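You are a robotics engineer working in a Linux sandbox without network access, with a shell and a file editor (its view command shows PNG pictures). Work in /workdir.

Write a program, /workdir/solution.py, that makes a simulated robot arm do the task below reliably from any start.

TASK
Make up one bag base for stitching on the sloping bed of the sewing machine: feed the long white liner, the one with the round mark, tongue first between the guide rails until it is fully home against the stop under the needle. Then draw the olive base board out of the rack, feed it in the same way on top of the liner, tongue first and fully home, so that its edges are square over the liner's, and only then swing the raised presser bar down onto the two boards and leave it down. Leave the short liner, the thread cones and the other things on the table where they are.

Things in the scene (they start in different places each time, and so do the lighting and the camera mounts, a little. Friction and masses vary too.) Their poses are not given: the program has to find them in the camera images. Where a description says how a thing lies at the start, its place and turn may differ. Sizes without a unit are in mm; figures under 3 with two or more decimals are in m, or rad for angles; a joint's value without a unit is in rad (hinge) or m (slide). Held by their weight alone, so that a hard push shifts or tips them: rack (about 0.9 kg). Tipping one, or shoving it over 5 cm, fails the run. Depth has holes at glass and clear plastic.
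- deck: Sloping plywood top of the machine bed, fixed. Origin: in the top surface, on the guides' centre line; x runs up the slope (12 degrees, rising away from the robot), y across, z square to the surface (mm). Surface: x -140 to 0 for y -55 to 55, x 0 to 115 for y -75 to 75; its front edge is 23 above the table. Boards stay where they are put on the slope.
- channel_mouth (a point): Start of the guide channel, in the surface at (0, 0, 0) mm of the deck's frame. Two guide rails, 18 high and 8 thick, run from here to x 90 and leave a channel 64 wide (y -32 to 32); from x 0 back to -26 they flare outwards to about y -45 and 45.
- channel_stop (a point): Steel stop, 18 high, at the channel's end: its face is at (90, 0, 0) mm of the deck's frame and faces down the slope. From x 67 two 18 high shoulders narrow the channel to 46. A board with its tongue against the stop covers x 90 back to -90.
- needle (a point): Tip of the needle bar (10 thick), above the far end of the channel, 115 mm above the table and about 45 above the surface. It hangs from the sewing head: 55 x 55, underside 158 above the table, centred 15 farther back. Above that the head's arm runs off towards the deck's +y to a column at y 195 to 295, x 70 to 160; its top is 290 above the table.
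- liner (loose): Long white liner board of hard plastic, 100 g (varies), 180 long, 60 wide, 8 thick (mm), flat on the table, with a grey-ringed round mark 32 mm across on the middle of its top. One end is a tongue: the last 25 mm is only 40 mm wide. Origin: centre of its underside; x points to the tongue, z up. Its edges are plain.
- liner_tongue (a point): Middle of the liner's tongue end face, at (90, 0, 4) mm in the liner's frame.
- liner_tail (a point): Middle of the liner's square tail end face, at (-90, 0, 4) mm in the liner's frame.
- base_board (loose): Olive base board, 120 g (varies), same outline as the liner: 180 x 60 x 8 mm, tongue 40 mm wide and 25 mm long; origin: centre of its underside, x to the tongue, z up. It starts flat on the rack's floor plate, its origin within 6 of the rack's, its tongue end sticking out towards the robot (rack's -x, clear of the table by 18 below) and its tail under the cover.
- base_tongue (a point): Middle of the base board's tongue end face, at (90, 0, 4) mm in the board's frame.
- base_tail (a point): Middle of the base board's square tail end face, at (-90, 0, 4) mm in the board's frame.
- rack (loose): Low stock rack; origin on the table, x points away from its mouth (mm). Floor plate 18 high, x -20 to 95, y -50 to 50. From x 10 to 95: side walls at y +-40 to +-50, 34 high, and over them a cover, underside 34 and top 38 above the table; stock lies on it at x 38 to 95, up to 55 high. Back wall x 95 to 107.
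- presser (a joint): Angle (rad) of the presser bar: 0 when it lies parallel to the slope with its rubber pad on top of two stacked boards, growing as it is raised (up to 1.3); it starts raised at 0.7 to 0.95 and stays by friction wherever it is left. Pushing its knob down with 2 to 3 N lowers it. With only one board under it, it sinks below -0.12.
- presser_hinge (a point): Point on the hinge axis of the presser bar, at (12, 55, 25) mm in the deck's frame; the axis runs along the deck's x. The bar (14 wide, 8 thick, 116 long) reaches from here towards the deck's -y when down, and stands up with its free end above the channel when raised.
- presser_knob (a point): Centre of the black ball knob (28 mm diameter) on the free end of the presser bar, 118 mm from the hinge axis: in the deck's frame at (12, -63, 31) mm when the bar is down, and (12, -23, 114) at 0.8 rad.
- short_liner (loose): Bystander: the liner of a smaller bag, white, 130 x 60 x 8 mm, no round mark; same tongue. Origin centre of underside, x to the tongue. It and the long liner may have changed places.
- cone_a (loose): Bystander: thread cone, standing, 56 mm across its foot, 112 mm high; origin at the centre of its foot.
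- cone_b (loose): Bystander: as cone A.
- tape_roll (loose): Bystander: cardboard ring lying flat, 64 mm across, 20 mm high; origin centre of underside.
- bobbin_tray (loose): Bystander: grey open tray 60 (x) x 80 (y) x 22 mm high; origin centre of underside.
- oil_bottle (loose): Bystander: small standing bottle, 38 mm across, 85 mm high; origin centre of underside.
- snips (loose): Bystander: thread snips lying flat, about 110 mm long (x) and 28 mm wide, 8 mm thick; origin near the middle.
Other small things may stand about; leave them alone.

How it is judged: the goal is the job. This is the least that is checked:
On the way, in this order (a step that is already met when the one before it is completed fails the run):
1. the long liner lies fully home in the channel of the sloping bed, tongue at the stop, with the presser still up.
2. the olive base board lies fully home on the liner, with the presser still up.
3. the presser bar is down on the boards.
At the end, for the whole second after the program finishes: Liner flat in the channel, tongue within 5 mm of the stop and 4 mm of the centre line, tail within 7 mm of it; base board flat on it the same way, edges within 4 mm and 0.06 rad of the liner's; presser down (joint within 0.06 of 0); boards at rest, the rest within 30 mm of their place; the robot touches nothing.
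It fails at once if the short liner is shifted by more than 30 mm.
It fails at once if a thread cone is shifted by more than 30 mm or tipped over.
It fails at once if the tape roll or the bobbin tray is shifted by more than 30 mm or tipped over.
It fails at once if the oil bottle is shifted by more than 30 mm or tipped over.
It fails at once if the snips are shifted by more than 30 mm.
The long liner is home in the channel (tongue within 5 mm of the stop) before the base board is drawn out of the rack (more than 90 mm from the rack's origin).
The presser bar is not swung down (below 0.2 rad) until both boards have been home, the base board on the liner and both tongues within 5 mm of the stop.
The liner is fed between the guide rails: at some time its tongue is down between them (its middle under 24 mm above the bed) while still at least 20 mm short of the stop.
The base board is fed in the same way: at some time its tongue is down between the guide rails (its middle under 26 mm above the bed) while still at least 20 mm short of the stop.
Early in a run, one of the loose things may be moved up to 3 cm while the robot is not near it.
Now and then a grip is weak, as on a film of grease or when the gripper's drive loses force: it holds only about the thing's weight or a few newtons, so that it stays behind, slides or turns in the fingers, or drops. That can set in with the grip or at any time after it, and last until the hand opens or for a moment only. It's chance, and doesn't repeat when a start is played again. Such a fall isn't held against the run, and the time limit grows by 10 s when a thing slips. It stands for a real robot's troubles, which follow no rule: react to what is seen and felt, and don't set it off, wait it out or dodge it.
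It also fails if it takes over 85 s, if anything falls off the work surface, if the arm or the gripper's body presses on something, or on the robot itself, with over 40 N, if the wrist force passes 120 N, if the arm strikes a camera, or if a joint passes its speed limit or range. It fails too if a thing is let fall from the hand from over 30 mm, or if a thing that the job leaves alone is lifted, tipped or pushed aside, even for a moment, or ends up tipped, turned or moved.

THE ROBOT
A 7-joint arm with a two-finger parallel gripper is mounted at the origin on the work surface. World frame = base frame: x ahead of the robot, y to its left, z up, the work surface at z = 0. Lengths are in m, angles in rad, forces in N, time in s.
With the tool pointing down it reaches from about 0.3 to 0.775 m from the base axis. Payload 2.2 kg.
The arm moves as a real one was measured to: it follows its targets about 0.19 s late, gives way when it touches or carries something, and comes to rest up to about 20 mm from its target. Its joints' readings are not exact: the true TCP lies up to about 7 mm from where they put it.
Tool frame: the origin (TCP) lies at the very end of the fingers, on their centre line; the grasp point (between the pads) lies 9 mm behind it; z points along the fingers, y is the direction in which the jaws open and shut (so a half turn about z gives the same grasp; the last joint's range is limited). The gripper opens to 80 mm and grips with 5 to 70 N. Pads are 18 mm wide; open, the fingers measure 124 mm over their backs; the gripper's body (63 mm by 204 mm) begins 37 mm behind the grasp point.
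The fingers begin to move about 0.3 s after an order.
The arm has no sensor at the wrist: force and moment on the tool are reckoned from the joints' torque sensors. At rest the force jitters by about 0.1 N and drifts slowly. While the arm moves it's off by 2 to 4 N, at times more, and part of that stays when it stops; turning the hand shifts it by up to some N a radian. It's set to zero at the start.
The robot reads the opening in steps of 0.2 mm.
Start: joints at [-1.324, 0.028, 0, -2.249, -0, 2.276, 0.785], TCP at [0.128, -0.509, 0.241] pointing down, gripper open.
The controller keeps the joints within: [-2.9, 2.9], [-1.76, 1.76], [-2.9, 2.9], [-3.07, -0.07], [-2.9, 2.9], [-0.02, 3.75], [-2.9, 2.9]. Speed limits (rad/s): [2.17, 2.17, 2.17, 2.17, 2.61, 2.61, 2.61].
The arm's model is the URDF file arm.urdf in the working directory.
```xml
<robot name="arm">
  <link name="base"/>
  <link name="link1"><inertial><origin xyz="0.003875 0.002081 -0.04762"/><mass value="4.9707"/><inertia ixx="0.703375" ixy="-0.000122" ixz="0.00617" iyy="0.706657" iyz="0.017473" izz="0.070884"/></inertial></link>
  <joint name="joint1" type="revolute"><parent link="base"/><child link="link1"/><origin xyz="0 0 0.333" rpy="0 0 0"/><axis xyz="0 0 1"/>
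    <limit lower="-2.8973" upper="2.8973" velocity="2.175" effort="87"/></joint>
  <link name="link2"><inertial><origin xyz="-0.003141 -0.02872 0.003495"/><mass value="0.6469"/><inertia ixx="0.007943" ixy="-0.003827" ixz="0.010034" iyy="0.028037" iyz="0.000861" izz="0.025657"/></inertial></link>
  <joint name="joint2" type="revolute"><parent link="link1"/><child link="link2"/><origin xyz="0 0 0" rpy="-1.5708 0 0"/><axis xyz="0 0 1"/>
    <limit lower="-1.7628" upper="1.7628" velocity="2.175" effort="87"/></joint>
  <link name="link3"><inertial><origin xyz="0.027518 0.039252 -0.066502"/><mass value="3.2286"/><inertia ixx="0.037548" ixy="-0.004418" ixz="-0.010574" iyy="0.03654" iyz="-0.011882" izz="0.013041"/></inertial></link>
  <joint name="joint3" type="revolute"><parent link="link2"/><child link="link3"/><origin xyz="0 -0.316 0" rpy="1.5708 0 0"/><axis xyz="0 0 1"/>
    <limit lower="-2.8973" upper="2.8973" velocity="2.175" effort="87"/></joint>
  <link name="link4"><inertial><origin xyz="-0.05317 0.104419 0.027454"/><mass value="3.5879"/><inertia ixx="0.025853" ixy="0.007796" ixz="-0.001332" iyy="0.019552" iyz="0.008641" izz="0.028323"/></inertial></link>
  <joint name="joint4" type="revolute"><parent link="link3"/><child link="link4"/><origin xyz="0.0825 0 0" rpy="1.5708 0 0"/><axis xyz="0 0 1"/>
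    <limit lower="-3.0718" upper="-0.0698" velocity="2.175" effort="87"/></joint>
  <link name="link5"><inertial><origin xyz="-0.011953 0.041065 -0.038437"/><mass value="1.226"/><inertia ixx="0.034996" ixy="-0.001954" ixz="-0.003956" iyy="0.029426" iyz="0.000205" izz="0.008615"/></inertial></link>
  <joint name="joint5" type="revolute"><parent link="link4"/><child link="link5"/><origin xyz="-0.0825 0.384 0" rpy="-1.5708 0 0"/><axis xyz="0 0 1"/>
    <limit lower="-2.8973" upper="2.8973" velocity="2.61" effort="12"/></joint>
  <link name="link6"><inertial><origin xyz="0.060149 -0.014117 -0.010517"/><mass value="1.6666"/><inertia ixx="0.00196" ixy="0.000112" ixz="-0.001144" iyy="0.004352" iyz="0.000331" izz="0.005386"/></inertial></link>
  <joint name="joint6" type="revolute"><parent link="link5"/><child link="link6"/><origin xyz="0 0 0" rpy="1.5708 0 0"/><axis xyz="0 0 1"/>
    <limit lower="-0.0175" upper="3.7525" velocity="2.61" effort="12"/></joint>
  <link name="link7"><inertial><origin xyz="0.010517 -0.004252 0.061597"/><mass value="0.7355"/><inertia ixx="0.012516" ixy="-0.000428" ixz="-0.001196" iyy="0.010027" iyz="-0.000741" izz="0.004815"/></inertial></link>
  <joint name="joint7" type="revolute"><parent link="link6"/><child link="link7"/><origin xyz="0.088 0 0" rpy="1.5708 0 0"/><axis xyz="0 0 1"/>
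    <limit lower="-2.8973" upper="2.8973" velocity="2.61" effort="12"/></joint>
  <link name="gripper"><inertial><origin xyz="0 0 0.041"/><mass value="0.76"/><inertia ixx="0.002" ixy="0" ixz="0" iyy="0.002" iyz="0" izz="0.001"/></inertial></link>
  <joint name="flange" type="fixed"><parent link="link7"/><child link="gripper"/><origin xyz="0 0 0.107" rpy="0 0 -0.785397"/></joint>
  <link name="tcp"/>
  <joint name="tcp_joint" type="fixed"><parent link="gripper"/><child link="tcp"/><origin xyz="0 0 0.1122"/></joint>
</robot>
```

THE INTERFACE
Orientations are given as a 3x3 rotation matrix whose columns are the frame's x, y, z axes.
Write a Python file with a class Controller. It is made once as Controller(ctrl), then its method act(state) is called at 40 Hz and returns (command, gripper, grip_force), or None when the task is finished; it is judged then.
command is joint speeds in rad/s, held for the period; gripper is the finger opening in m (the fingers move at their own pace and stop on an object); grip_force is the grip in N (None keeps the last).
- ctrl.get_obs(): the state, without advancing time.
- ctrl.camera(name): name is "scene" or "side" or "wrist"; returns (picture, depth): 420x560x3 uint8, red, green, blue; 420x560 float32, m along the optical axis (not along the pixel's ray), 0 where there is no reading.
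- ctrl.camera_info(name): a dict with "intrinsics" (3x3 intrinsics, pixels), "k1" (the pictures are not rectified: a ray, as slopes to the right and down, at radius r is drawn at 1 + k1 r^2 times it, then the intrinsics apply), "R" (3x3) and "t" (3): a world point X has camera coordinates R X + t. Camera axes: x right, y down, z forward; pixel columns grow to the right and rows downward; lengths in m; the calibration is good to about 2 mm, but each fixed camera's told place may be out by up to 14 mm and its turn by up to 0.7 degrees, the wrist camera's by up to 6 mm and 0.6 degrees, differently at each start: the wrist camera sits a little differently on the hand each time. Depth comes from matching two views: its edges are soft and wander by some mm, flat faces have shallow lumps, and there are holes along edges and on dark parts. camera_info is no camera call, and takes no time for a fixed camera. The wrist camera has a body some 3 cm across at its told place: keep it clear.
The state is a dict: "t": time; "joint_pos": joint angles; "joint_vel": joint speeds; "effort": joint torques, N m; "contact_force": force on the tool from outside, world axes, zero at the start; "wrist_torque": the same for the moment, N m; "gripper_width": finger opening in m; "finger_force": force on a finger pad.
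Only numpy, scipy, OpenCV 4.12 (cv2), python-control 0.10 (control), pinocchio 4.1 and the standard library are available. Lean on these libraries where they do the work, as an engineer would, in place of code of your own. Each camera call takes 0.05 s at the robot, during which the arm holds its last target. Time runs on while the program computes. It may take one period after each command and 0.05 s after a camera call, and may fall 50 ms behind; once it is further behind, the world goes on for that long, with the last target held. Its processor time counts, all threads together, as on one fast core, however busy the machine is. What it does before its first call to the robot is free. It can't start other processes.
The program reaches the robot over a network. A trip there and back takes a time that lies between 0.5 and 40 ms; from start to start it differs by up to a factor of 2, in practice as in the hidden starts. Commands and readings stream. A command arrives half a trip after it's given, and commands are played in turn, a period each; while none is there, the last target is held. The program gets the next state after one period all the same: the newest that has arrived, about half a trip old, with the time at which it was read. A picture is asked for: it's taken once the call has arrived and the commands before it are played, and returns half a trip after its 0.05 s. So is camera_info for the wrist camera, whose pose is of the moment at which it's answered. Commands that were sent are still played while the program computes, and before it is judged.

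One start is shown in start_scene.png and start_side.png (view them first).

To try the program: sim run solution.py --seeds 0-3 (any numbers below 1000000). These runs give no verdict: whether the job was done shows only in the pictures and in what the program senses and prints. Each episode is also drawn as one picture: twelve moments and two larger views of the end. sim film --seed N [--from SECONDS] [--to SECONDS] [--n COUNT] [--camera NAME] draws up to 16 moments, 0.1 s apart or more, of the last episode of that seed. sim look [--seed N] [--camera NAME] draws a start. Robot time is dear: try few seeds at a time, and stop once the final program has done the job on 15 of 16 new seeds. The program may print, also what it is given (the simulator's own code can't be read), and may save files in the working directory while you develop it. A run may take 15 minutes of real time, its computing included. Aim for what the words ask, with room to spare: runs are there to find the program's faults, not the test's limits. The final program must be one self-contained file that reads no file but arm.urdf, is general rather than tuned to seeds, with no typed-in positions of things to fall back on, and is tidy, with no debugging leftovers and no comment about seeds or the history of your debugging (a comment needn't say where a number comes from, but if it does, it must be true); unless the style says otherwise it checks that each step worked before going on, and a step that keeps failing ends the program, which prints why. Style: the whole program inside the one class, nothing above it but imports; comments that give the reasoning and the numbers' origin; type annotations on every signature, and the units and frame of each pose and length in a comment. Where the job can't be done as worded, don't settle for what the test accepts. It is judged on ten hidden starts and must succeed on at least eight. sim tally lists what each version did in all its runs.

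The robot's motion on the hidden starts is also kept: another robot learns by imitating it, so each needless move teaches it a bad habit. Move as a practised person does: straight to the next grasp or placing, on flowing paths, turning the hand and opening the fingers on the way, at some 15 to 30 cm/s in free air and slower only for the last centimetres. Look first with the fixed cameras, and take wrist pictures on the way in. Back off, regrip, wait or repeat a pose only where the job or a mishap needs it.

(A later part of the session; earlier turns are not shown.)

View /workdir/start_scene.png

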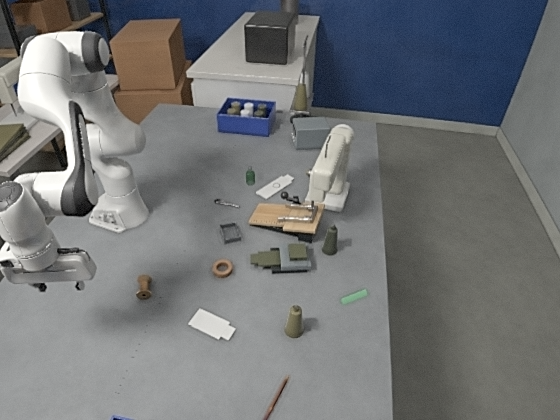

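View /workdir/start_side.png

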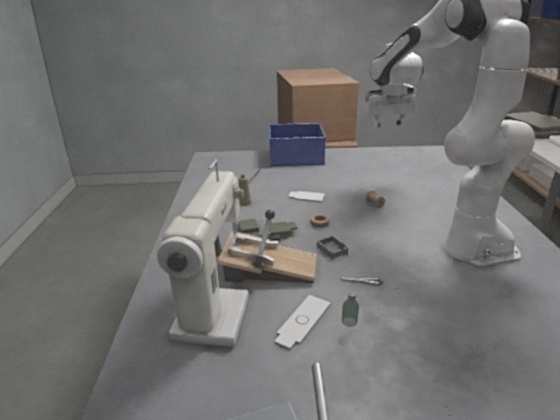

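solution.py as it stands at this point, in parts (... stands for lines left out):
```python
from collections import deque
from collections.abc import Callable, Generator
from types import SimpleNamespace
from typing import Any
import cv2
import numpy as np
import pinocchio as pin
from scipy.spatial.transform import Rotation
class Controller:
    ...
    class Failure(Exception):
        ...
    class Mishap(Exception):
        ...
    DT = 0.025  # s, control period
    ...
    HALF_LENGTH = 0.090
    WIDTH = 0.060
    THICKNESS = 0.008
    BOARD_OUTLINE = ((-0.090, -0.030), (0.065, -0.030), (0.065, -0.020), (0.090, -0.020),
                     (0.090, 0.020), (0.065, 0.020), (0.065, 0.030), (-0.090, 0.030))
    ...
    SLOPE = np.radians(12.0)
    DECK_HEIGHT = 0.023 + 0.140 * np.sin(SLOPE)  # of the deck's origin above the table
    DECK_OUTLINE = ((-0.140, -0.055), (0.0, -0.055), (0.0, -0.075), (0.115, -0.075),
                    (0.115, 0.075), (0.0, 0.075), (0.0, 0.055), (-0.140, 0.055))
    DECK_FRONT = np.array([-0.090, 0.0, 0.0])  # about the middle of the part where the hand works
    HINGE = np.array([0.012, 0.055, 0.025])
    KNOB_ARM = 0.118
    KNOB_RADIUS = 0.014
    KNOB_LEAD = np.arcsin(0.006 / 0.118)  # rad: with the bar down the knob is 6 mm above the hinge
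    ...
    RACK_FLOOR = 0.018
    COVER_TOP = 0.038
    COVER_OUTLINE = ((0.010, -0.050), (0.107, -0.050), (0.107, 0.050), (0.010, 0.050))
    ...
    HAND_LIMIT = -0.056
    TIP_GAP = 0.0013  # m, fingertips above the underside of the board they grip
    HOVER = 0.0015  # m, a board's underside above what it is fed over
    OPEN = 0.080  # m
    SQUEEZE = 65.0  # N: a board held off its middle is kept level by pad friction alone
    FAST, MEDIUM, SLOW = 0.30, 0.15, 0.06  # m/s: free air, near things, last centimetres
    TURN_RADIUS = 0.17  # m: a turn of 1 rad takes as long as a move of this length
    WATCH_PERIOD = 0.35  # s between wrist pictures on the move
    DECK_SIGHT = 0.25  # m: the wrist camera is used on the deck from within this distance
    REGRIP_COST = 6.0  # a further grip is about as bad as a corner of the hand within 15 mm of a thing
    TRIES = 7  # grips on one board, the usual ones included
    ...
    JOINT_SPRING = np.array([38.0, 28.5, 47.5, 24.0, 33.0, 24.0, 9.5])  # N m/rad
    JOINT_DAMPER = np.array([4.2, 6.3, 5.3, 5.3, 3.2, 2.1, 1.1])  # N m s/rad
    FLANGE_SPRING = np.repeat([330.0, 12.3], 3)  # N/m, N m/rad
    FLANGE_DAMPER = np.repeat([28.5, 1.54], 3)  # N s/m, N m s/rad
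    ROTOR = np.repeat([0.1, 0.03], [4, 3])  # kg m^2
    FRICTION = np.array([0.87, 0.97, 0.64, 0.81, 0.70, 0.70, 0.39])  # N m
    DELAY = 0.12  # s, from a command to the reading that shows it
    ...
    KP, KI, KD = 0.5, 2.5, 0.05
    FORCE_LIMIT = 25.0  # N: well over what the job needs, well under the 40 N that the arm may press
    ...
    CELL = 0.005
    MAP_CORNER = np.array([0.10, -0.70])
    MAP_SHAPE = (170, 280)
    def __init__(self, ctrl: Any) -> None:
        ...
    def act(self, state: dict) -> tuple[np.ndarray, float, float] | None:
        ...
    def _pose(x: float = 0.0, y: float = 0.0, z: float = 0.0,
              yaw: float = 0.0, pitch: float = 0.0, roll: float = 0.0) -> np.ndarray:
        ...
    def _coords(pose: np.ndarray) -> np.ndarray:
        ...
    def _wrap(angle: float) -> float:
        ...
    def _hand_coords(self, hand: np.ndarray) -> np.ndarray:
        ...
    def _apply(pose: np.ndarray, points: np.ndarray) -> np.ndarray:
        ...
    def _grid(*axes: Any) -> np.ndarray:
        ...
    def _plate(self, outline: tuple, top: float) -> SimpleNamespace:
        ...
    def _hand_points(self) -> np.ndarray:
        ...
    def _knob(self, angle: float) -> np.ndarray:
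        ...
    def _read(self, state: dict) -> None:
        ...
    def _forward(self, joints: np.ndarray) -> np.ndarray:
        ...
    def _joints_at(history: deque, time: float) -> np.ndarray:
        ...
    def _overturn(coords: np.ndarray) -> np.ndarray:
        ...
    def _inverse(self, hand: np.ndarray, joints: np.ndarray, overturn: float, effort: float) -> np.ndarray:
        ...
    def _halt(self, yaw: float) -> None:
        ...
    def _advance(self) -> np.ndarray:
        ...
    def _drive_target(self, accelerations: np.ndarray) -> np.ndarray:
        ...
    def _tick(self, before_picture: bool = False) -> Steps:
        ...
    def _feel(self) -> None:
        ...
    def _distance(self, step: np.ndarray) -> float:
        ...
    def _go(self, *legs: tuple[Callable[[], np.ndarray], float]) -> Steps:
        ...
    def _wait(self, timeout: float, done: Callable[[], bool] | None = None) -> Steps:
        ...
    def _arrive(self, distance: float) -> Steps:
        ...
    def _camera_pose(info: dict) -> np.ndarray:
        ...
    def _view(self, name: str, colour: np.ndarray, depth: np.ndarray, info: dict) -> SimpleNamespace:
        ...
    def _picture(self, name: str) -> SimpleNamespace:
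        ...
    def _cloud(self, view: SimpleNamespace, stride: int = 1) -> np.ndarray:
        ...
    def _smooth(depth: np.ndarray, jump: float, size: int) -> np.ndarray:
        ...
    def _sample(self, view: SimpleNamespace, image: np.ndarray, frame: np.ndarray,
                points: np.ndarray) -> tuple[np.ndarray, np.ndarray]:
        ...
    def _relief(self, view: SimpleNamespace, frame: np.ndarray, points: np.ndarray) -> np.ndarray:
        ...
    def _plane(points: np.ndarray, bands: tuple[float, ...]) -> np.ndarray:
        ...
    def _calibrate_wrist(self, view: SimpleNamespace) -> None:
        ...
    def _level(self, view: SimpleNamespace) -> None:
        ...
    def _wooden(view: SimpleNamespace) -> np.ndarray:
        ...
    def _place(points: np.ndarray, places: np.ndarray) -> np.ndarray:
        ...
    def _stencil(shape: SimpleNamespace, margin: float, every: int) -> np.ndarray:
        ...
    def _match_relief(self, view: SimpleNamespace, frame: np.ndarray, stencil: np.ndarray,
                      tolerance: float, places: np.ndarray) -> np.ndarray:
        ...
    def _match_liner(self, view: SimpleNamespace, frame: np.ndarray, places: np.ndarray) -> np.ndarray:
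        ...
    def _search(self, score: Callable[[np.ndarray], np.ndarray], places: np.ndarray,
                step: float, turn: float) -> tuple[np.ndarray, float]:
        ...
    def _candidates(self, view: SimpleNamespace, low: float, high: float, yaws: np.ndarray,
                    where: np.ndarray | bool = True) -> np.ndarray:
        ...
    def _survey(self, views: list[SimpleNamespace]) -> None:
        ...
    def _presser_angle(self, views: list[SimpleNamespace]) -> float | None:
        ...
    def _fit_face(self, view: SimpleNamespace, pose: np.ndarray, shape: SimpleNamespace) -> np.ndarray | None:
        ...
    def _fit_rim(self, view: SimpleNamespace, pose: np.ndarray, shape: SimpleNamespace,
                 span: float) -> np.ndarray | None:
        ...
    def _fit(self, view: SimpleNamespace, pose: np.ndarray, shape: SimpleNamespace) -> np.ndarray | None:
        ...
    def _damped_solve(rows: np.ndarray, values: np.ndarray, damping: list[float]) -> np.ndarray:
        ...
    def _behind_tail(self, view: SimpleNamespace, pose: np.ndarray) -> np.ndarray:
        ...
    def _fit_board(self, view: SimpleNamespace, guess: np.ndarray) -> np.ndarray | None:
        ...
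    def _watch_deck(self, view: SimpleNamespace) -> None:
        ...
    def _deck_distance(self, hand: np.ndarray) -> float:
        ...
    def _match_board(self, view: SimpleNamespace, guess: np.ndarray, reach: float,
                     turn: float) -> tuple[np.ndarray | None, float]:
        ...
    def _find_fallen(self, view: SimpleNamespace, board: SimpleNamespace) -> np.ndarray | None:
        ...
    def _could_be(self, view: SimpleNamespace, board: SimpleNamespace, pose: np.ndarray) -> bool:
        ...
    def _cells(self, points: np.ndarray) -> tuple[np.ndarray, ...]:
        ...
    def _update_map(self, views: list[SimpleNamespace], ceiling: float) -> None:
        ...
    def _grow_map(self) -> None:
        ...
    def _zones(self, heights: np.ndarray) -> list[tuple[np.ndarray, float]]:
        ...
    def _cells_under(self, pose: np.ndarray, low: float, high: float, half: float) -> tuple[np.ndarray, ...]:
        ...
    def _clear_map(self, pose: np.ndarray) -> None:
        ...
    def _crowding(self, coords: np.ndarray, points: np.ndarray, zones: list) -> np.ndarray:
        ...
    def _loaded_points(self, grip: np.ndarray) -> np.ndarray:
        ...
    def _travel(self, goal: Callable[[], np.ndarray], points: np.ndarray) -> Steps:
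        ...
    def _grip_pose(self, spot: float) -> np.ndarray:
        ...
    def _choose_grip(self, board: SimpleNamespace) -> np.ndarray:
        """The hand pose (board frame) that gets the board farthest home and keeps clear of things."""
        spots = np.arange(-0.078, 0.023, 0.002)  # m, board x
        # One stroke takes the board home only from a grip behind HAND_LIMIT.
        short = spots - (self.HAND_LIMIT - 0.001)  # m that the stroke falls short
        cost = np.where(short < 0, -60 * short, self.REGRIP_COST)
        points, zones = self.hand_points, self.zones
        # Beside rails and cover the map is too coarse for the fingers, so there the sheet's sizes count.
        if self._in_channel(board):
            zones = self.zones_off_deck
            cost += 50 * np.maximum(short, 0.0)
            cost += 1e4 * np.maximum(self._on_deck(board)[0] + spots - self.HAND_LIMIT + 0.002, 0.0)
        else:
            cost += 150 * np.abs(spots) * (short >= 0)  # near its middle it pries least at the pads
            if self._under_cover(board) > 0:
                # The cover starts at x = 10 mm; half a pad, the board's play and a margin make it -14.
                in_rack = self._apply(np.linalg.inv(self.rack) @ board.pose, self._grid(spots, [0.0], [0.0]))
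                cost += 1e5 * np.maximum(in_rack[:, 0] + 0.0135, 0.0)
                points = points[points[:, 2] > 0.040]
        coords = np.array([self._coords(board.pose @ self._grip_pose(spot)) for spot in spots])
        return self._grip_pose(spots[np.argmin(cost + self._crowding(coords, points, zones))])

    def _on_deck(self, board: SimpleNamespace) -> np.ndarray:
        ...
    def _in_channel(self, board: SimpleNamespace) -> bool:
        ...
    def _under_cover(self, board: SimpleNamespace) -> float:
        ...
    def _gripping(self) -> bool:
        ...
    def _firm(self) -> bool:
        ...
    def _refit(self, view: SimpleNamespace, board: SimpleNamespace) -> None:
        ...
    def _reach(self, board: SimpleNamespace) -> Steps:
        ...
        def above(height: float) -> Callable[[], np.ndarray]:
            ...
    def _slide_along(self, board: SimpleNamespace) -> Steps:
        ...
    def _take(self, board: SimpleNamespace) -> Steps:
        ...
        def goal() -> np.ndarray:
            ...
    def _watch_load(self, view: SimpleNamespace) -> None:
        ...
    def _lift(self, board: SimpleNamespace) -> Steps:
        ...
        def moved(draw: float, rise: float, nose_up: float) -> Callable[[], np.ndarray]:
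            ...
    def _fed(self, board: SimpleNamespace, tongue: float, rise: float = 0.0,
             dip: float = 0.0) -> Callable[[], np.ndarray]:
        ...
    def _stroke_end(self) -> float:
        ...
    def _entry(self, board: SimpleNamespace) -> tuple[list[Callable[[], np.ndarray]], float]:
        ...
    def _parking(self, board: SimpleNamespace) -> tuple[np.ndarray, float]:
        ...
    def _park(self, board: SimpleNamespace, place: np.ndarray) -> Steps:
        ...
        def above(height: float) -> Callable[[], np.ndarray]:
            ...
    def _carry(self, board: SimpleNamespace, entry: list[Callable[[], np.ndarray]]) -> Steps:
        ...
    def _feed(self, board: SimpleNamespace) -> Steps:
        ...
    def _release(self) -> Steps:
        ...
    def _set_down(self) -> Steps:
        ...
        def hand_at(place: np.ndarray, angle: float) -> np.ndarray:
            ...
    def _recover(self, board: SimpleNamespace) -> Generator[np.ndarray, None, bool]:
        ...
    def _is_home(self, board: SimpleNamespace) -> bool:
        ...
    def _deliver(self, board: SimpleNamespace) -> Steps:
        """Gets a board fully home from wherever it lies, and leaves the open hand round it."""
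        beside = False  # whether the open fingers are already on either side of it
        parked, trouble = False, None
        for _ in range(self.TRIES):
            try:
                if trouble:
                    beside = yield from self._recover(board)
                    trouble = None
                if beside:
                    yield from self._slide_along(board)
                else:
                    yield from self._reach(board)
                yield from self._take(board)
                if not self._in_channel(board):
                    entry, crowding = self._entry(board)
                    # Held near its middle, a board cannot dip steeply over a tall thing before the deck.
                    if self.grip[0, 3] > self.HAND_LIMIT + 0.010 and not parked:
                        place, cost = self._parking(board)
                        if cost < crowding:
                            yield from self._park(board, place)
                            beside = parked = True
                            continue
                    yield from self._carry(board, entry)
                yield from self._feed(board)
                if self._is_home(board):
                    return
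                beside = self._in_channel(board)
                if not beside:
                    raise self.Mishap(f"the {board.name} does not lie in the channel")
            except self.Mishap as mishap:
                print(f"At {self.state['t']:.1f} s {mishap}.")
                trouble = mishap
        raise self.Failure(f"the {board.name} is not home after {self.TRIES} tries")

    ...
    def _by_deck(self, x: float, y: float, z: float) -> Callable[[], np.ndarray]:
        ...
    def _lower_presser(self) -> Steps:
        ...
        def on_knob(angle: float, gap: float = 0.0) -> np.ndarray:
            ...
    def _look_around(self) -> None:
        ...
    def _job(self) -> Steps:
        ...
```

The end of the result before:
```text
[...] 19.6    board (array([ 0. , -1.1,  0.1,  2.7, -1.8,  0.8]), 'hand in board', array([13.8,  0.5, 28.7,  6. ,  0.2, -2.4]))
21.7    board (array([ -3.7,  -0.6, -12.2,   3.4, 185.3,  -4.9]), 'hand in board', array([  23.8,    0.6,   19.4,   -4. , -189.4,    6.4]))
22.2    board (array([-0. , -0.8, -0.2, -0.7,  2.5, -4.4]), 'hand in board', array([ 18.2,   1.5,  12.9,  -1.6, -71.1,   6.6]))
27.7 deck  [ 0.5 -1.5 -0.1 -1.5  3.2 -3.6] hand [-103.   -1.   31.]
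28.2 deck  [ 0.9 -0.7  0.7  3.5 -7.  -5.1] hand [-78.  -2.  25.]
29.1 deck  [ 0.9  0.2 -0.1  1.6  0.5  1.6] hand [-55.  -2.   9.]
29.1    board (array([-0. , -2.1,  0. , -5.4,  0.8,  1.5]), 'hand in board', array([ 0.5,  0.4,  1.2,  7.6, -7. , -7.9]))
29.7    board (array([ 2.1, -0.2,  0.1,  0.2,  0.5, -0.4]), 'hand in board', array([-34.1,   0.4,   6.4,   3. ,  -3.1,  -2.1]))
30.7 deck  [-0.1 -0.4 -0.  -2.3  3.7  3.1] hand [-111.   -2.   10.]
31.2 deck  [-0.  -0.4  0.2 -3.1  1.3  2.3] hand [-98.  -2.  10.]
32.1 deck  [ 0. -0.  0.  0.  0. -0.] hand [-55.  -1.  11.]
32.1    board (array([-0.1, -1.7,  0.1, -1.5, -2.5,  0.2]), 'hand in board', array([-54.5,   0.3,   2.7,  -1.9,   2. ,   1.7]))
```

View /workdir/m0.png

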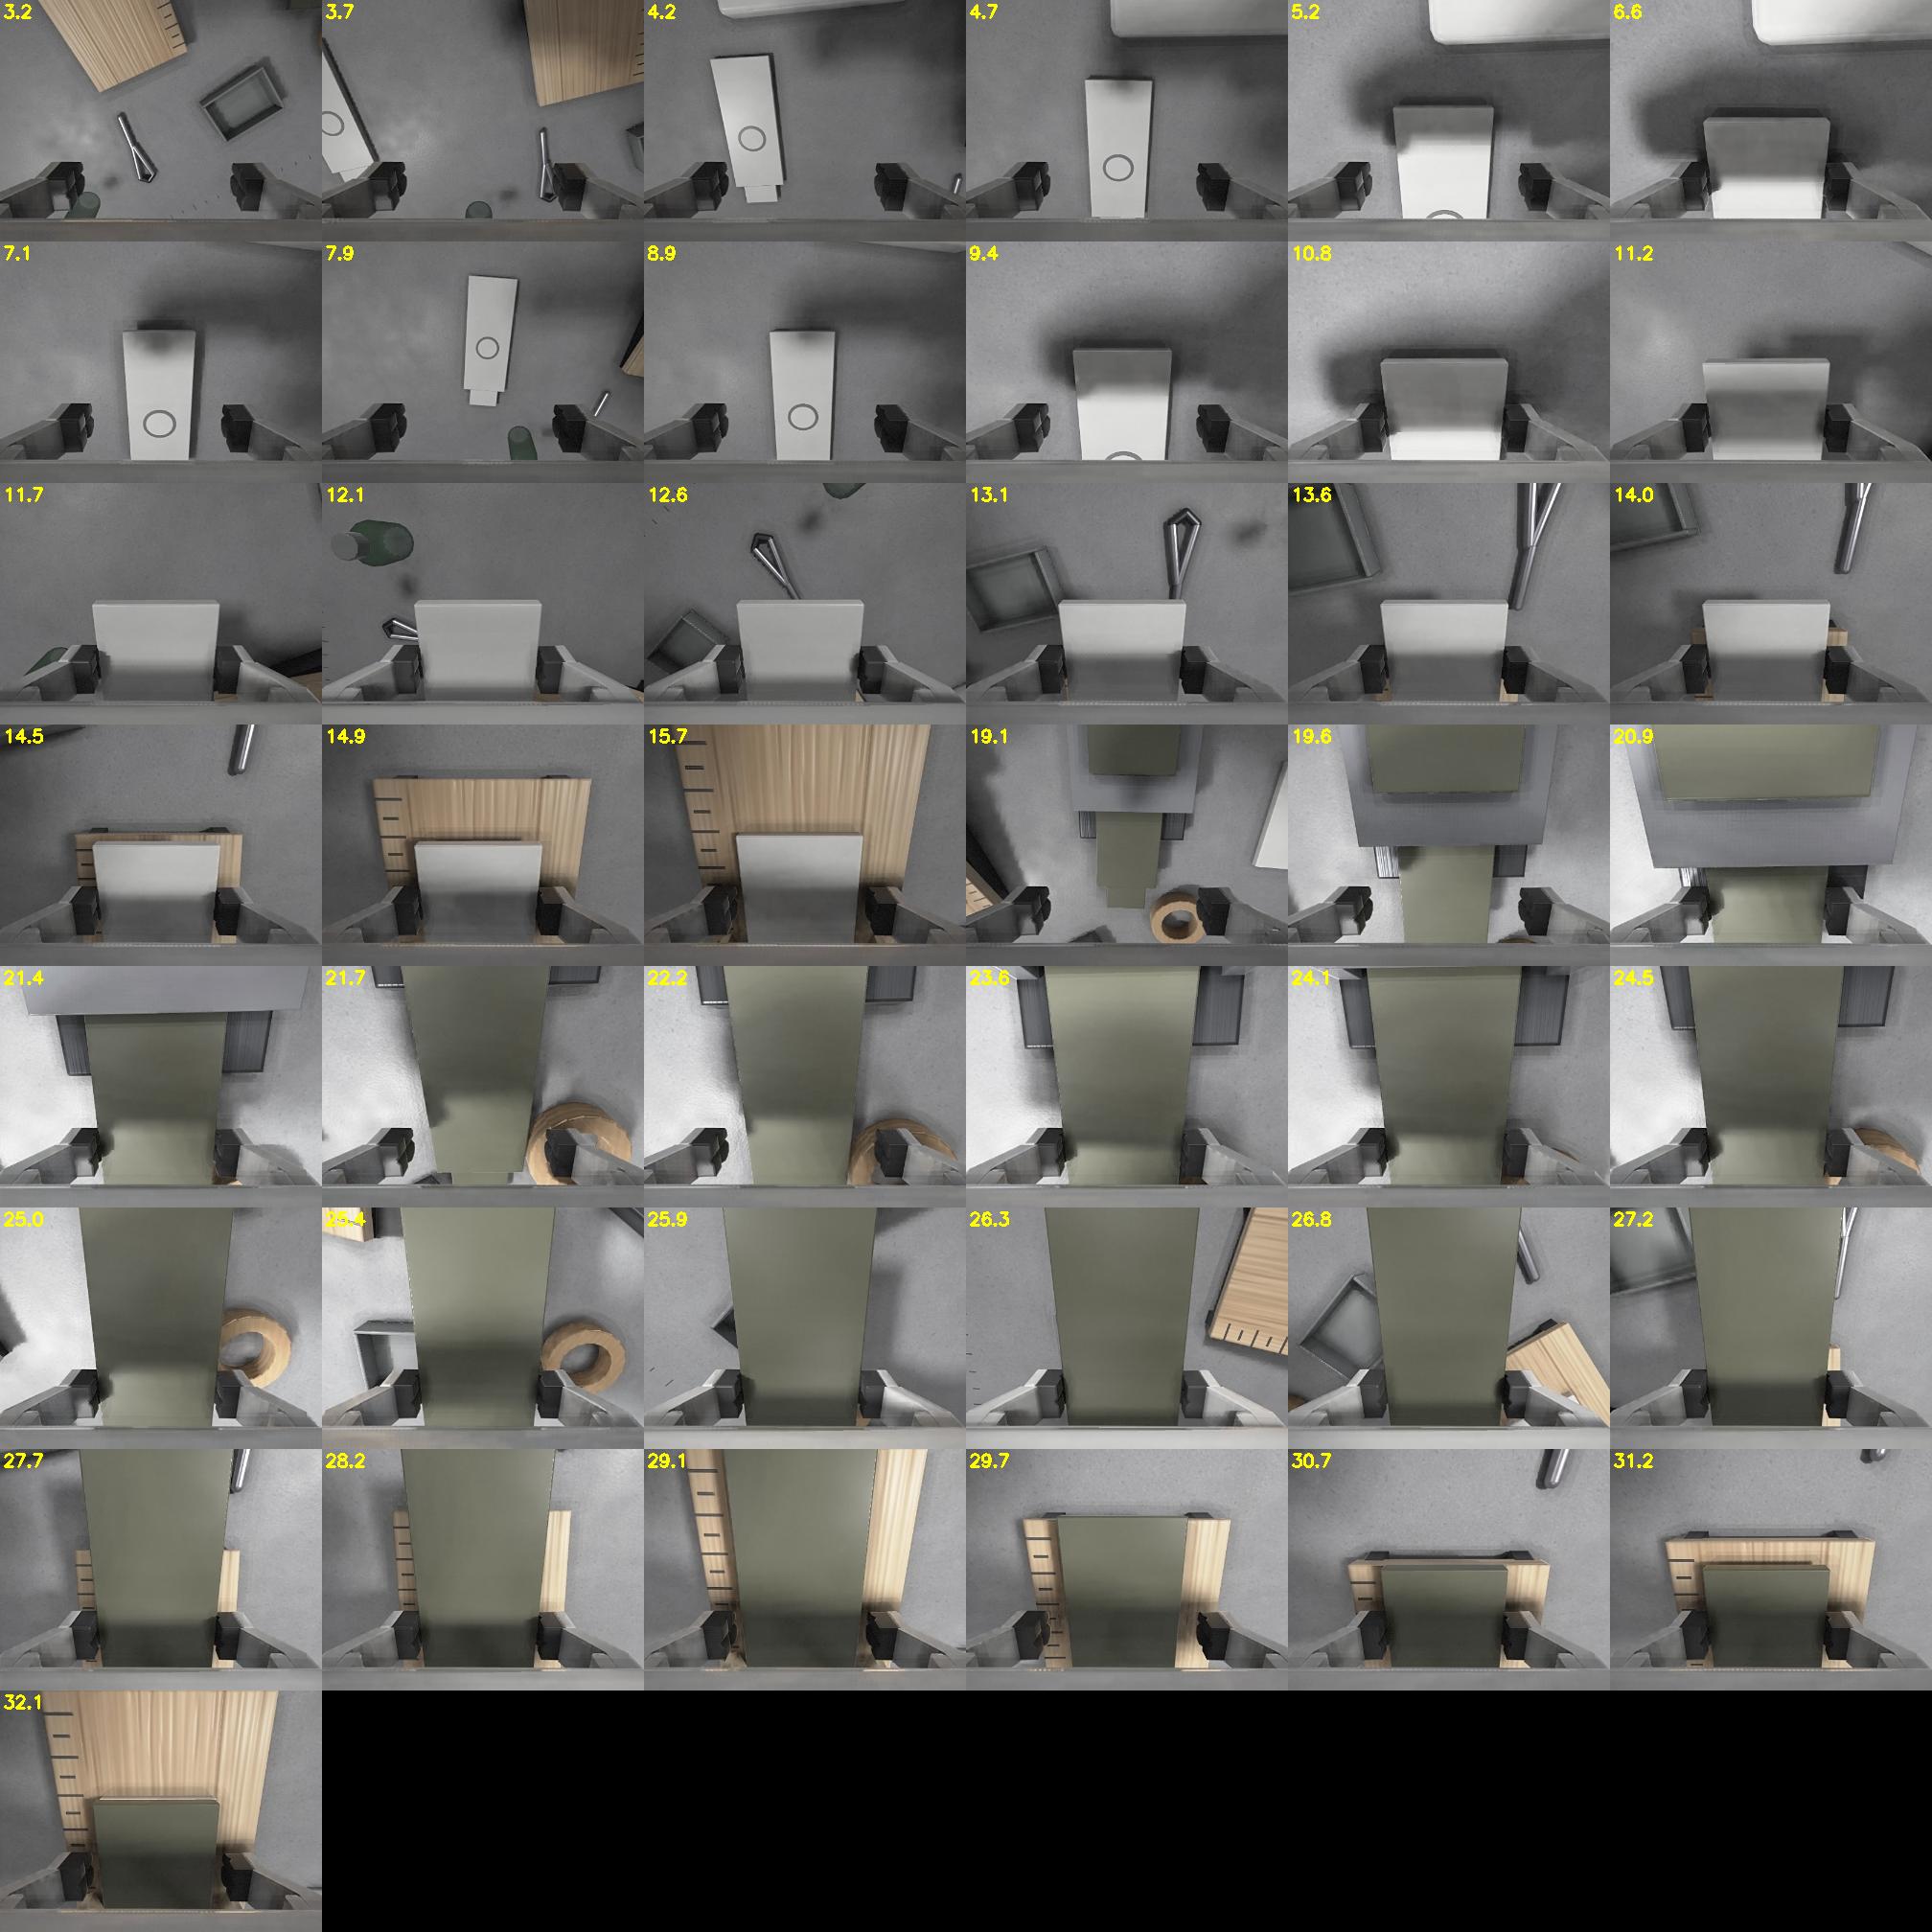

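```bash
cd /workdir && python3 - <<'E'
s=open('/workdir/solution.py').read()
def rep(a,b):
    global s
    assert s.count(a)==1,(s.count(a),a)
    s=s.replace(a,b)
rep('''                points = points[points[:, 2] > 0.040]
''','''                if self._under_cover(board) > 0.1:  # all the way in: the fingers go just before the cover
                    points = points[points[:, 2] > 0.040]
''')
rep('''                if self._is_home(board):
                    return
''','''                if self._is_home(board):
                    x, y, _ = 1000 * self._on_deck(board)[:3]
                    print(f"At {self.state['t']:.1f} s the {board.name} is home: {-x:.1f} mm from the stop, "
                          f"{y:+.1f} mm from the centre line.")
                    return
''')
open('/workdir/solution.py','w').write(s)
E
awk 'length>110{print FILENAME": "FNR": "length}' solution.py; python3 -m pyflakes solution.py 2>&1 | head; python3 - <<'E'
import ast,re
src=open('/workdir/solution.py').read();t=ast.parse(src)
for n in ast.walk(t):
    if isinstance(n,ast.FunctionDef):
        if n.returns is None or any(a.annotation is None and a.arg!='self' for a in n.args.args): print('unannotated',n.name)
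        if len(re.findall(r'\b'+n.name+r'\b',src))<2: print('unused',n.name)
for m in set(re.findall(r'^    ([A-Z_]+)\b',src,re.M))|set(re.findall(r'self\.(\w+)',src)):
    if len(re.findall(r'\b'+m+r'\b',src))<2: print('unused',m)
print([type(n).__name__ for n in t.body])
E
sed -n '/def _choose_grip/,$p' solution.py
```

```text
unused __init__
unused act
['ImportFrom', 'ImportFrom', 'ImportFrom', 'ImportFrom', 'Import', 'Import', 'Import', 'ImportFrom', 'ClassDef']
    def _choose_grip(self, board: SimpleNamespace) -> np.ndarray:
        """The hand pose (board frame) that gets the board farthest home and keeps clear of things."""
        spots = np.arange(-0.078, 0.023, 0.002)  # m, board x
        # One stroke takes the board home only from a grip behind HAND_LIMIT.
        short = spots - (self.HAND_LIMIT - 0.001)  # m that the stroke falls short
        cost = np.where(short < 0, -60 * short, self.REGRIP_COST)
        points, zones = self.hand_points, self.zones
        # Beside rails and cover the map is too coarse for the fingers, so there the sheet's sizes count.
        if self._in_channel(board):
            zones = self.zones_off_deck
            cost += 50 * np.maximum(short, 0.0)
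            cost += 1e4 * np.maximum(self._on_deck(board)[0] + spots - self.HAND_LIMIT + 0.002, 0.0)
        else:
            cost += 150 * np.abs(spots) * (short >= 0)  # near its middle it pries least at the pads
            if self._under_cover(board) > 0:
                # The cover starts at x = 10 mm; half a pad, the board's play and a margin make it -14.
                in_rack = self._apply(np.linalg.inv(self.rack) @ board.pose, self._grid(spots, [0.0], [0.0]))
                cost += 1e5 * np.maximum(in_rack[:, 0] + 0.0135, 0.0)
                if self._under_cover(board) > 0.1:  # all the way in: the fingers go just before the cover
                    points = points[points[:, 2] > 0.040]
        coords = np.array([self._coords(board.pose @ self._grip_pose(spot)) for spot in spots])
        return self._grip_pose(spots[np.argmin(cost + self._crowding(coords, points, zones))])

    def _on_deck(self, board: SimpleNamespace) -> np.ndarray:
        """The board's coordinates in the deck frame: all zero but z when it is home."""
        return self._coords(np.linalg.inv(self.deck) @ board.pose)

    def _in_channel(self, board: SimpleNamespace) -> bool:
        """Whether the board lies on the deck with its tongue entered, so that it needs only feeding."""
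        x, y, z, yaw, pitch, roll = self._on_deck(board)
        return bool(-0.105 < x < 0.010 and abs(y + self.HALF_LENGTH * yaw) < 0.010 and abs(yaw) < 0.15
                    and abs(z - board.level) < 0.005 and abs(pitch) < 0.12 and abs(roll) < 0.06)

    def _under_cover(self, board: SimpleNamespace) -> float:
        """How far (m) the board must be drawn before it can be lifted clear of the rack's cover."""
        x, y, z = self._apply(np.linalg.inv(self.rack) @ board.pose, np.array([-self.HALF_LENGTH, 0, 0]))
        return x + 0.018 if -0.018 < x < 0.12 and abs(y) < 0.04 and 0.012 < z < 0.032 else 0.0

    def _gripping(self) -> bool:
        """Whether the fingers are a board's width apart."""
        return abs(self.state["gripper_width"] - self.WIDTH) < 0.005

    def _firm(self) -> bool:
        """Whether the pads press with most of the force that was ordered."""
        return self.state["finger_force"] > self.SQUEEZE / 2

    def _refit(self, view: SimpleNamespace, board: SimpleNamespace) -> None:
        """Corrects the pose of a board that lies near where it is thought to."""
        pose = self._fit_board(view, board.pose)
        if pose is None:
            raise self.Mishap(f"the {board.name} is not where it should be")
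        board.pose = pose

    def _reach(self, board: SimpleNamespace) -> Steps:
        """Brings the open hand over a board and down to just above it, looking on the way."""
        def above(height: float) -> Callable[[], np.ndarray]:
            return lambda: self._pose(z=height) @ board.pose @ self.grip

        self.opening = self.OPEN
        self._clear_map(board.pose)
        self.grip = self._choose_grip(board)
        # A board in the hand hides the deck until late, so see it now if the way leads past it.
        self.watch = self._watch_deck if board is self.liner else None
        yield from self._travel(above(0.115), self.hand_points)
        self.watch = None
        yield from self._go((above(0.045), self.MEDIUM))
        # The hand is now some 100 mm up. The board may have been moved by 30 mm since it was seen.
        yield from self._tick(before_picture=True)
        pose, score = self._match_board(self._picture("wrist"), board.pose, 0.040, 0.24)
        if pose is None or score < 0.15:
            raise self.Mishap(f"the {board.name} is not where it was seen")
        if self._under_cover(board) > 0.1:  # the rack is wherever the board in it is
            self.rack = pose @ np.linalg.inv(board.pose) @ self.rack
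        board.pose = pose
        self.grip = self._choose_grip(board)
        yield from self._go((above(0.035), self.MEDIUM), (above(0.022), self.MEDIUM))

    def _slide_along(self, board: SimpleNamespace) -> Steps:
        """Runs the open fingers along the board's edges to 12 mm short of the next grip."""
        self.grip = self._choose_grip(board)
        spot = self._apply(np.linalg.inv(board.pose), self.lead[:3])[0]
        near = self._pose(np.clip(spot - self.grip[0, 3], -0.012, 0.012), 0.0, 0.008)
        yield from self._go((lambda: board.pose @ near @ self.grip, self.MEDIUM))

    def _take(self, board: SimpleNamespace) -> Steps:
        """From close by, sets the fingers on the board's edges and grips."""
        def goal() -> np.ndarray:
            return board.pose @ self.grip

        yield from self._go((lambda: goal() @ self._pose(z=0.005), self.SLOW))
        yield from self._tick(before_picture=True)
        self._refit(self._picture("wrist"), board)
        yield from self._go((goal, self.SLOW))
        # The fingers take 0.3 s to start, and in that time the hand arrives.
        yield from self._arrive(0.004)
        for last in (False, True):
            self.opening = 0.0
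            if not self._in_channel(board):
                # While they shut, see whether a bystander (112 mm high at most) has been moved.
                yield from self._wait(0.25)
                self._update_map([self._picture("scene")], 0.13)
            yield from self._wait(0.9, lambda: self._gripping() and self._firm())
            if not self._gripping():
                raise self.Mishap(f"the fingers missed the {board.name}")
            if self._firm() or last:
                break
            print(f"At {self.state['t']:.1f} s the grip on the {board.name} is weak.")
            yield from self._release()
        self.held = board
        if self.vacated is None:
            self.vacated = board.pose

    def _watch_load(self, view: SimpleNamespace) -> None:
        """Checks how the board sits in the hand: one that turns in the fingers is not felt."""
        self._watch_deck(view)
        pose = self._fit_face(view, view.hand @ np.linalg.inv(self.grip), self.board_shape)
        if pose is not None:
            placed = self._fit_rim(view, pose, self.board_shape, 0.014)  # in the rack no edge shows
            x, _, z, _, pitch, _ = self._coords(np.linalg.inv(pose if placed is None else placed) @ view.hand)
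            if abs(pitch) < 0.08:  # the jaws themselves centre and square it
                self.grip = self._pose(x, 0.0, z, yaw=np.pi, pitch=pitch)
                return
        raise self.Mishap(f"the {self.held.name} turned in the fingers")

    def _lift(self, board: SimpleNamespace) -> Steps:
        """Draws the gripped board out from under cover or presser, if need be, and lifts it."""
        start, grip = board.pose, self.grip
        self.watch, self.last_picture = self._watch_load, self.state["t"]

        def moved(draw: float, rise: float, nose_up: float) -> Callable[[], np.ndarray]:
            tail = self._pose(draw - self.HALF_LENGTH, 0.0, rise, pitch=-nose_up)
            return lambda: start @ tail @ self._pose(self.HALF_LENGTH) @ grip

        draw = self._under_cover(board)
        x, y, _ = self._apply(np.linalg.inv(self.deck) @ start, np.array([self.HALF_LENGTH, 0.0, 0.0]))
        if draw > 0:
            x, y, _, yaw, pitch, _ = self._coords(np.linalg.inv(self.rack) @ start)
            if abs(pitch) > 0.04:  # left half drawn, it leans over the edge of the floor plate
                start = self.rack @ self._pose(x, y, self.RACK_FLOOR, yaw)
            # There are 8 mm of play under the cover. Using half of them to raise the tongue takes it
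            # over the tape roll (20 mm) and the tray (22 mm); the floor plate is only 18 mm high.
            yield from self._go((moved(0.0, 0.002, 0.03), self.SLOW / 2),
                                (moved(draw / 2, 0.002, 0.05), self.MEDIUM),
                                (moved(draw, 0.003, 0.07), self.MEDIUM))
        elif -0.030 < x < 0.120 and abs(y) < 0.075:
            yield from self._go((moved(0.0, 0.003, 0.0), self.SLOW),
                                (moved(-0.030 - x, 0.005, 0.0), self.SLOW))
        lifted = self._pose(z=0.040) @ self._pose(*self.lead)
        yield from self._go((lambda: lifted, self.MEDIUM))

    def _fed(self, board: SimpleNamespace, tongue: float, rise: float = 0.0,
             dip: float = 0.0) -> Callable[[], np.ndarray]:
        """Hand goal with the held board's tongue at deck x = `tongue` m, `rise` m above its feeding
        height and `dip` rad nose down, or as much of that as leaves the wrist clear of the knob."""
        dip = np.clip((self._stroke_end() - tongue) / 0.115, 0.0, dip)  # the knob is 115 mm up
        return lambda: (self.deck @ self._pose(tongue, board.line, board.level + self.HOVER + rise, pitch=dip)
                        @ self._pose(-self.HALF_LENGTH) @ self.grip)

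    def _stroke_end(self) -> float:
        """Deck x (m) of the held board's tongue when the hand can take it no farther."""
        return self.HAND_LIMIT + self.HALF_LENGTH - self.grip[0, 3]

    def _entry(self, board: SimpleNamespace) -> tuple[list[Callable[[], np.ndarray]], float]:
        """Hand goals that bring the held board's tongue before the flare, down into it, and in; and
        the crowding on that way, with that of the new grip on the deck if it takes one.

        The board comes in nose down, which keeps its tail and the hand above things before the deck.
        The taller and nearer they are, the steeper it must be.
        """
        end = min(self._stroke_end(), self.HALF_LENGTH)
        dips = np.array([0.16, 0.28, 0.40, 0.52, 0.64])
        entries = [[self._fed(board, -0.050, 0.035, dip), self._fed(board, -0.022, 0.008, dip),
                    self._fed(board, min(0.035, end - 0.025), 0.002, dip)] for dip in dips]
        corners = np.array([[self._hand_coords(goal()) for goal in (*entry, self._fed(board, end))]
                            for entry in entries])
        paths = np.linspace(corners[:, :-1], corners[:, 1:], 5, endpoint=False)
        crowding = self._crowding(paths, self._loaded_points(self.grip), self.zones_off_deck).sum(axis=(0, 2))
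        best = np.argmin(crowding + 8.0 * dips)
        at_tail = self._fed(board, end)() @ np.linalg.inv(self.grip) @ self._grip_pose(self.HAND_LIMIT)
        regrip = self._crowding(self._coords(at_tail), self.hand_points, self.zones_off_deck)
        return entries[best], float(crowding[best] + regrip)

    def _parking(self, board: SimpleNamespace) -> tuple[np.ndarray, float]:
        """A pose (world) in which to lay the held board for a new grip at its tail, and its cost.

        The fixed cameras can miss flat things, so it keeps to where the liner lay, known to be free.
        """
        options = self._grid([-0.030, 0.0, 0.030], [-0.025, 0.0, 0.025], [0.0], [0.0, np.pi])
        places = np.array([self.vacated @ self._pose(*option) for option in options])
        spots = np.linspace(self.grip[0, 3], self.HAND_LIMIT, 3)
        coords = np.array([[self._hand_coords(place @ self._grip_pose(spot)) for spot in spots]
                           for place in places])
        points = self._loaded_points(self.grip)[len(self.hand_points):]
        under_board = self._crowding(coords[:, 0], points, self.zones)
        crowding = self._crowding(coords, self.hand_points, self.zones).max(axis=1)
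        crowding += under_board - under_board.min()  # the table itself is no obstacle to the board
        entry_yaw = self._hand_coords(self._fed(board, 0.0)())[3]
        turning = np.abs(coords[:, 0, 3] - self.lead[3]) + np.abs(coords[:, 0, 3] - entry_yaw)
        best = np.argmin(crowding + 0.3 * turning + 20 * np.linalg.norm(options[:, :2], axis=1))
        return places[best], float(crowding[best] + self.REGRIP_COST)

    def _park(self, board: SimpleNamespace, place: np.ndarray) -> Steps:
        """Lays the gripped board on the table at `place` (world)."""
        def above(height: float) -> Callable[[], np.ndarray]:
            return lambda: self._pose(z=height) @ place @ self.grip

        yield from self._lift(board)
        yield from self._travel(above(0.100), self._loaded_points(self.grip))
        self.watch = None
        yield from self._go((above(0.015), self.MEDIUM), (above(0.0), self.SLOW))
        yield from self._arrive(0.004)
        board.pose = place
        yield from self._release()

    def _carry(self, board: SimpleNamespace, entry: list[Callable[[], np.ndarray]]) -> Steps:
        """Carries the gripped board to the deck and enters its tongue between the flared rails."""
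        before, down, entered = entry
        yield from self._lift(board)
        yield from self._travel(before, self._loaded_points(self.grip))
        yield from self._go((down, self.MEDIUM))
        # From here on a board that droops just comes to rest on the deck.
        self.watch = self._watch_deck
        yield from self._go((entered, self.SLOW))

    def _feed(self, board: SimpleNamespace) -> Steps:
        """Slides the gripped board up the channel: to the stop, or as far as the hand may go."""
        self.watch = self._watch_deck
        end = self._stroke_end()
        if end < self.HALF_LENGTH - 0.002:
            yield from self._go((self._fed(board, end, -self.HOVER), self.SLOW))
        else:
            # The arm gives way, so aiming 3 mm past the stop seats the tongue with a few newtons.
            yield from self._go((self._fed(board, self.HALF_LENGTH - 0.012), 1.5 * self.SLOW),
                                (self._fed(board, self.HALF_LENGTH + 0.003, -self.HOVER / 2), self.SLOW))
        self.watch = None
        yield from self._arrive(0.006)  # the fingers take 0.3 s to start, time enough for the rest
        yield from self._release()
        view = self._picture("wrist")
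        self._watch_deck(view)
        board.pose = self.deck @ self._pose(min(end, self.HALF_LENGTH) - self.HALF_LENGTH, 0.0, board.level)
        self._refit(view, board)

    def _release(self) -> Steps:
        """Opens the fingers until they are clear of the board."""
        self.held = None
        self.opening = self.OPEN
        yield from self._wait(1.5, lambda: self.state["gripper_width"] > self.WIDTH + 0.008)

    def _set_down(self) -> Steps:
        """Lays a board that has turned in the fingers flat on the nearest free part of the table.

        Its longer end hangs down, so that end is put down first and the hand swings down about it.
        """
        grip = self._grip_pose(self.grip[0, 3])
        low_end = -np.copysign(self.HALF_LENGTH, grip[0, 3])  # board x
        arm = grip[0, 3] - low_end

        def hand_at(place: np.ndarray, angle: float) -> np.ndarray:
            return place @ self._pose(low_end + arm * np.cos(angle), 0.0,
                                      self.TIP_GAP + 0.003 + abs(arm) * np.sin(angle), yaw=np.pi)

        steepest = 1.3
        angle = min(np.arcsin(np.clip((self.lead[2] - self.table) / abs(arm), 0.0, 1.0)), steepest)
        below = (self._pose(*self.lead[:2], self.table, self.lead[3] + np.pi)
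                 @ self._pose(-low_end - arm * np.cos(angle)))
        reach = 0.24 if angle > 0.15 else 0.0  # m; a board that has hardly left the table goes straight back
        shifts = self._grid(*[np.arange(-reach, reach + 0.001, 0.015)] * 2, [0.0])
        coords = self._coords(hand_at(below, 0.0)) + np.c_[shifts, 0 * shifts]
        crowding = self._crowding(coords, self._loaded_points(grip), self.zones)
        distances = np.linalg.norm(shifts, axis=1)
        far = distances > 0.025  # it has to be carried there hanging, and may drop on the way
        best = np.argmin(crowding + 30 * distances + 4 * far)
        place = self._pose(*shifts[best]) @ below
        if far[best]:
            angle = steepest
            raised = self._pose(*self.lead[:2], self.table + abs(arm) + 0.030, self.lead[3])
            hanging = self._grid([-0.020, 0.020], [-0.030, 0.0, 0.030], [-abs(arm)])
            yield from self._go((lambda: raised, self.MEDIUM))
            yield from self._travel(lambda: self._pose(z=0.030) @ hand_at(place, steepest),
                                    np.vstack([self.hand_points, hanging]))
        yield from self._go(*((lambda at=at: hand_at(place, at), self.MEDIUM if at > 0.15 else self.SLOW)
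                              for at in np.linspace(angle, 0.0, 12)))
        yield from self._arrive(0.004)
        self.held.pose = place

    def _recover(self, board: SimpleNamespace) -> Generator[np.ndarray, None, bool]:
        """After a mishap: frees the hand and finds the board again, from above if need be.

        Returns whether the open fingers are still on either side of it.
        """
        self.watch = None
        self._halt(self.reference[3])
        x, y, z = self._apply(np.linalg.inv(self.deck), self.hand[:3, 3])
        over_deck = -0.150 < x < 0.0 and abs(y) < 0.050 and z < 0.030
        if self.held:
            board.pose = self.hand @ np.linalg.inv(self.grip)
            if self._gripping() and not over_deck and not self._under_cover(board):
                yield from self._set_down()
        yield from self._release()
        view = self._picture("wrist")
        pose = self._fit_board(view, board.pose)
        if pose is not None:
            x, y, z, yaw, _, _ = self._coords(np.linalg.inv(pose) @ view.hand)
            if -0.085 < x < 0.030 and abs(y) < 0.008 and z < 0.025 and abs(yaw) > np.pi - 0.1:
                board.pose = pose
                return True
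        for height in (0.19, 0.29):  # m; the second look takes in more of the table
            start = self._pose(*self.lead)
            if self.lead[2] < 0.10:
                yield from self._go((lambda: start @ self._pose(z=0.040), self.MEDIUM))
            # The camera's picture is centred about on the fingertips. Stay short of the machine.
            over = self._pose(*board.pose[:2, 3], height, self.lead[3])
            x, y, _ = self._apply(np.linalg.inv(self.deck), board.pose[:3, 3])
            over[:2, 3] -= self.deck[:2, 0] * max(x + 0.080, 0.0) * (-0.15 < y < 0.40)
            yield from self._travel(lambda: over, self.hand_points)
            yield from self._arrive(0.010)
            view = self._picture("wrist")
            self._watch_deck(view)
            pose = self._find_fallen(view, board)
            if pose is not None:
                board.pose = pose
                return False
        raise self.Failure(f"the {board.name} cannot be found")

    def _is_home(self, board: SimpleNamespace) -> bool:
        """Whether the last wrist picture shows the board at the stop, centred and square on the liner.

        The limits are about 1 mm inside the job's. Sideways they apply to the tail and the middle:
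        the rails hold the rest.
        """
        points = self._grid([-self.HALF_LENGTH, 0.0, self.HALF_LENGTH], [0.0], [0.0])
        tail, middle, tongue = self._apply(np.linalg.inv(self.deck) @ board.pose, points)
        board.sideways = np.array([tail[1], middle[1]])  # m, deck y
        on_bare_deck = self._behind_tail(self.wrist_view, board.pose @ self._pose(z=-board.level))
        return bool(self._in_channel(board) and tongue[0] > self.HALF_LENGTH - 0.003
                    and np.all(np.abs(board.sideways) < [0.005, 0.0035])
                    and np.all(np.abs(board.sideways - self.liner.sideways) < 0.003)
                    and np.mean(np.abs(on_bare_deck - self.THICKNESS) < 0.002) < 0.6)  # no liner peeps out

    def _deliver(self, board: SimpleNamespace) -> Steps:
        """Gets a board fully home from wherever it lies, and leaves the open hand round it."""
        beside = False  # whether the open fingers are already on either side of it
        parked, trouble = False, None
        for _ in range(self.TRIES):
            try:
                if trouble:
                    beside = yield from self._recover(board)
                    trouble = None
                if beside:
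                    yield from self._slide_along(board)
                else:
                    yield from self._reach(board)
                yield from self._take(board)
                if not self._in_channel(board):
                    entry, crowding = self._entry(board)
                    # Held near its middle, a board cannot dip steeply over a tall thing before the deck.
                    if self.grip[0, 3] > self.HAND_LIMIT + 0.010 and not parked:
                        place, cost = self._parking(board)
                        if cost < crowding:
                            yield from self._park(board, place)
                            beside = parked = True
                            continue
                    yield from self._carry(board, entry)
                yield from self._feed(board)
                if self._is_home(board):
                    x, y, _ = 1000 * self._on_deck(board)[:3]
                    print(f"At {self.state['t']:.1f} s the {board.name} is home: {-x:.1f} mm from the stop, "
                          f"{y:+.1f} mm from the centre line.")
                    return
                beside = self._in_channel(board)
                if not beside:
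                    raise self.Mishap(f"the {board.name} does not lie in the channel")
            except self.Mishap as mishap:
                print(f"At {self.state['t']:.1f} s {mishap}.")
                trouble = mishap
        raise self.Failure(f"the {board.name} is not home after {self.TRIES} tries")

    # ------------------------------------------------------------------ the job

    def _by_deck(self, x: float, y: float, z: float) -> Callable[[], np.ndarray]:
        """Hand goal square to the deck at a point (m, deck frame), the camera away from the machine."""
        return lambda: self.deck @ self._pose(x, y, z, yaw=np.pi)

    def _lower_presser(self) -> Steps:
        """Pushes the knob round its arc with the shut fingertips until the bar bears on the boards."""
        def on_knob(angle: float, gap: float = 0.0) -> np.ndarray:
            """Fingertips' place (m, deck frame); the ball rolls across them, so it does not drag."""
            return self._knob(angle) + [0.0, self.KNOB_RADIUS * (angle - 0.45), self.KNOB_RADIUS + gap]

        for _ in range(2):
            _, y, z = on_knob(self.presser + 0.05)
            low = self._apply(np.linalg.inv(self.deck), self.lead[:3])
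            if low[2] < 0.035:  # rise clear of the boards before the fingers shut
                yield from self._go((self._by_deck(low[0], low[1], 0.035), self.MEDIUM))
            self.opening = 0.0
            yield from self._go((self._by_deck(-0.050, y, z + 0.005), 0.8 * self.FAST),
                                (self._by_deck(-0.020, y, z + 0.022), self.MEDIUM),
                                (self._by_deck(*on_knob(self.presser + 0.05, 0.012)), self.MEDIUM))
            yield from self._go((self._by_deck(*on_knob(self.presser)), self.SLOW),
                                *((self._by_deck(*on_knob(angle)), 0.7 * self.MEDIUM)
                                  for angle in np.linspace(self.presser, 0.08, 10)),
                                (self._by_deck(*on_knob(0.0, -0.007)), self.SLOW / 2))
            yield from self._wait(0.45)
            # Had the fingertips missed the knob, nothing would have stopped them at its height.
            height = self._apply(np.linalg.inv(self.deck), self.hand[:3, 3])[2] - on_knob(0.0)[2]
            yield from self._go((self._by_deck(*on_knob(0.0, 0.045)), self.MEDIUM))
            yield from self._arrive(0.005)
            seen = self._presser_angle([self._picture("scene")])
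            # The rubber pad lets it sink some 2 mm; the job allows 7 mm either way.
            if -0.0055 < height < 0.003 and (seen is None or seen < 0.25):
                return
            self.presser = max(seen or self.presser, 0.1)
        raise self.Failure("the presser bar does not stay down on the boards")

    def _look_around(self) -> None:
        """Calibrates the cameras and finds everything, before the arm moves."""
        self.lenses = {name: self.ctrl.camera_info(name) for name in ("scene", "side", "wrist")}
        # The wrist camera's pose, hand frame.
        self.mount = np.linalg.inv(self.hand) @ self._camera_pose(self.lenses["wrist"])
        self._calibrate_wrist(self._picture("wrist"))
        self._survey([self._picture("scene"), self._picture("side")])
        self._read(self.ctrl.get_obs())

    def _job(self) -> Steps:
        """The liner, then the base board, then the presser; each is checked before the next."""
        self._look_around()
        self.sent = self.state["joint_pos"].copy()  # rad, the drive's target: the sum of the commands
        self._halt(self._hand_coords(self.hand)[3])
        try:
            yield from self._deliver(self.liner)
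            # The rails leave 2 mm either way. Follow the liner, but not so far as to rub on them.
            self.base.line = np.clip(self.liner.sideways.mean(), -0.001, 0.001)
            # Back out from the presser before the hand turns.
            yield from self._go((self._by_deck(-0.070, 0.0, 0.030), self.MEDIUM),
                                (self._by_deck(-0.115, 0.0, 0.070), self.FAST))
            yield from self._deliver(self.base)
            yield from self._lower_presser()
        except self.Mishap as mishap:
            raise self.Failure(str(mishap)) from mishap
```

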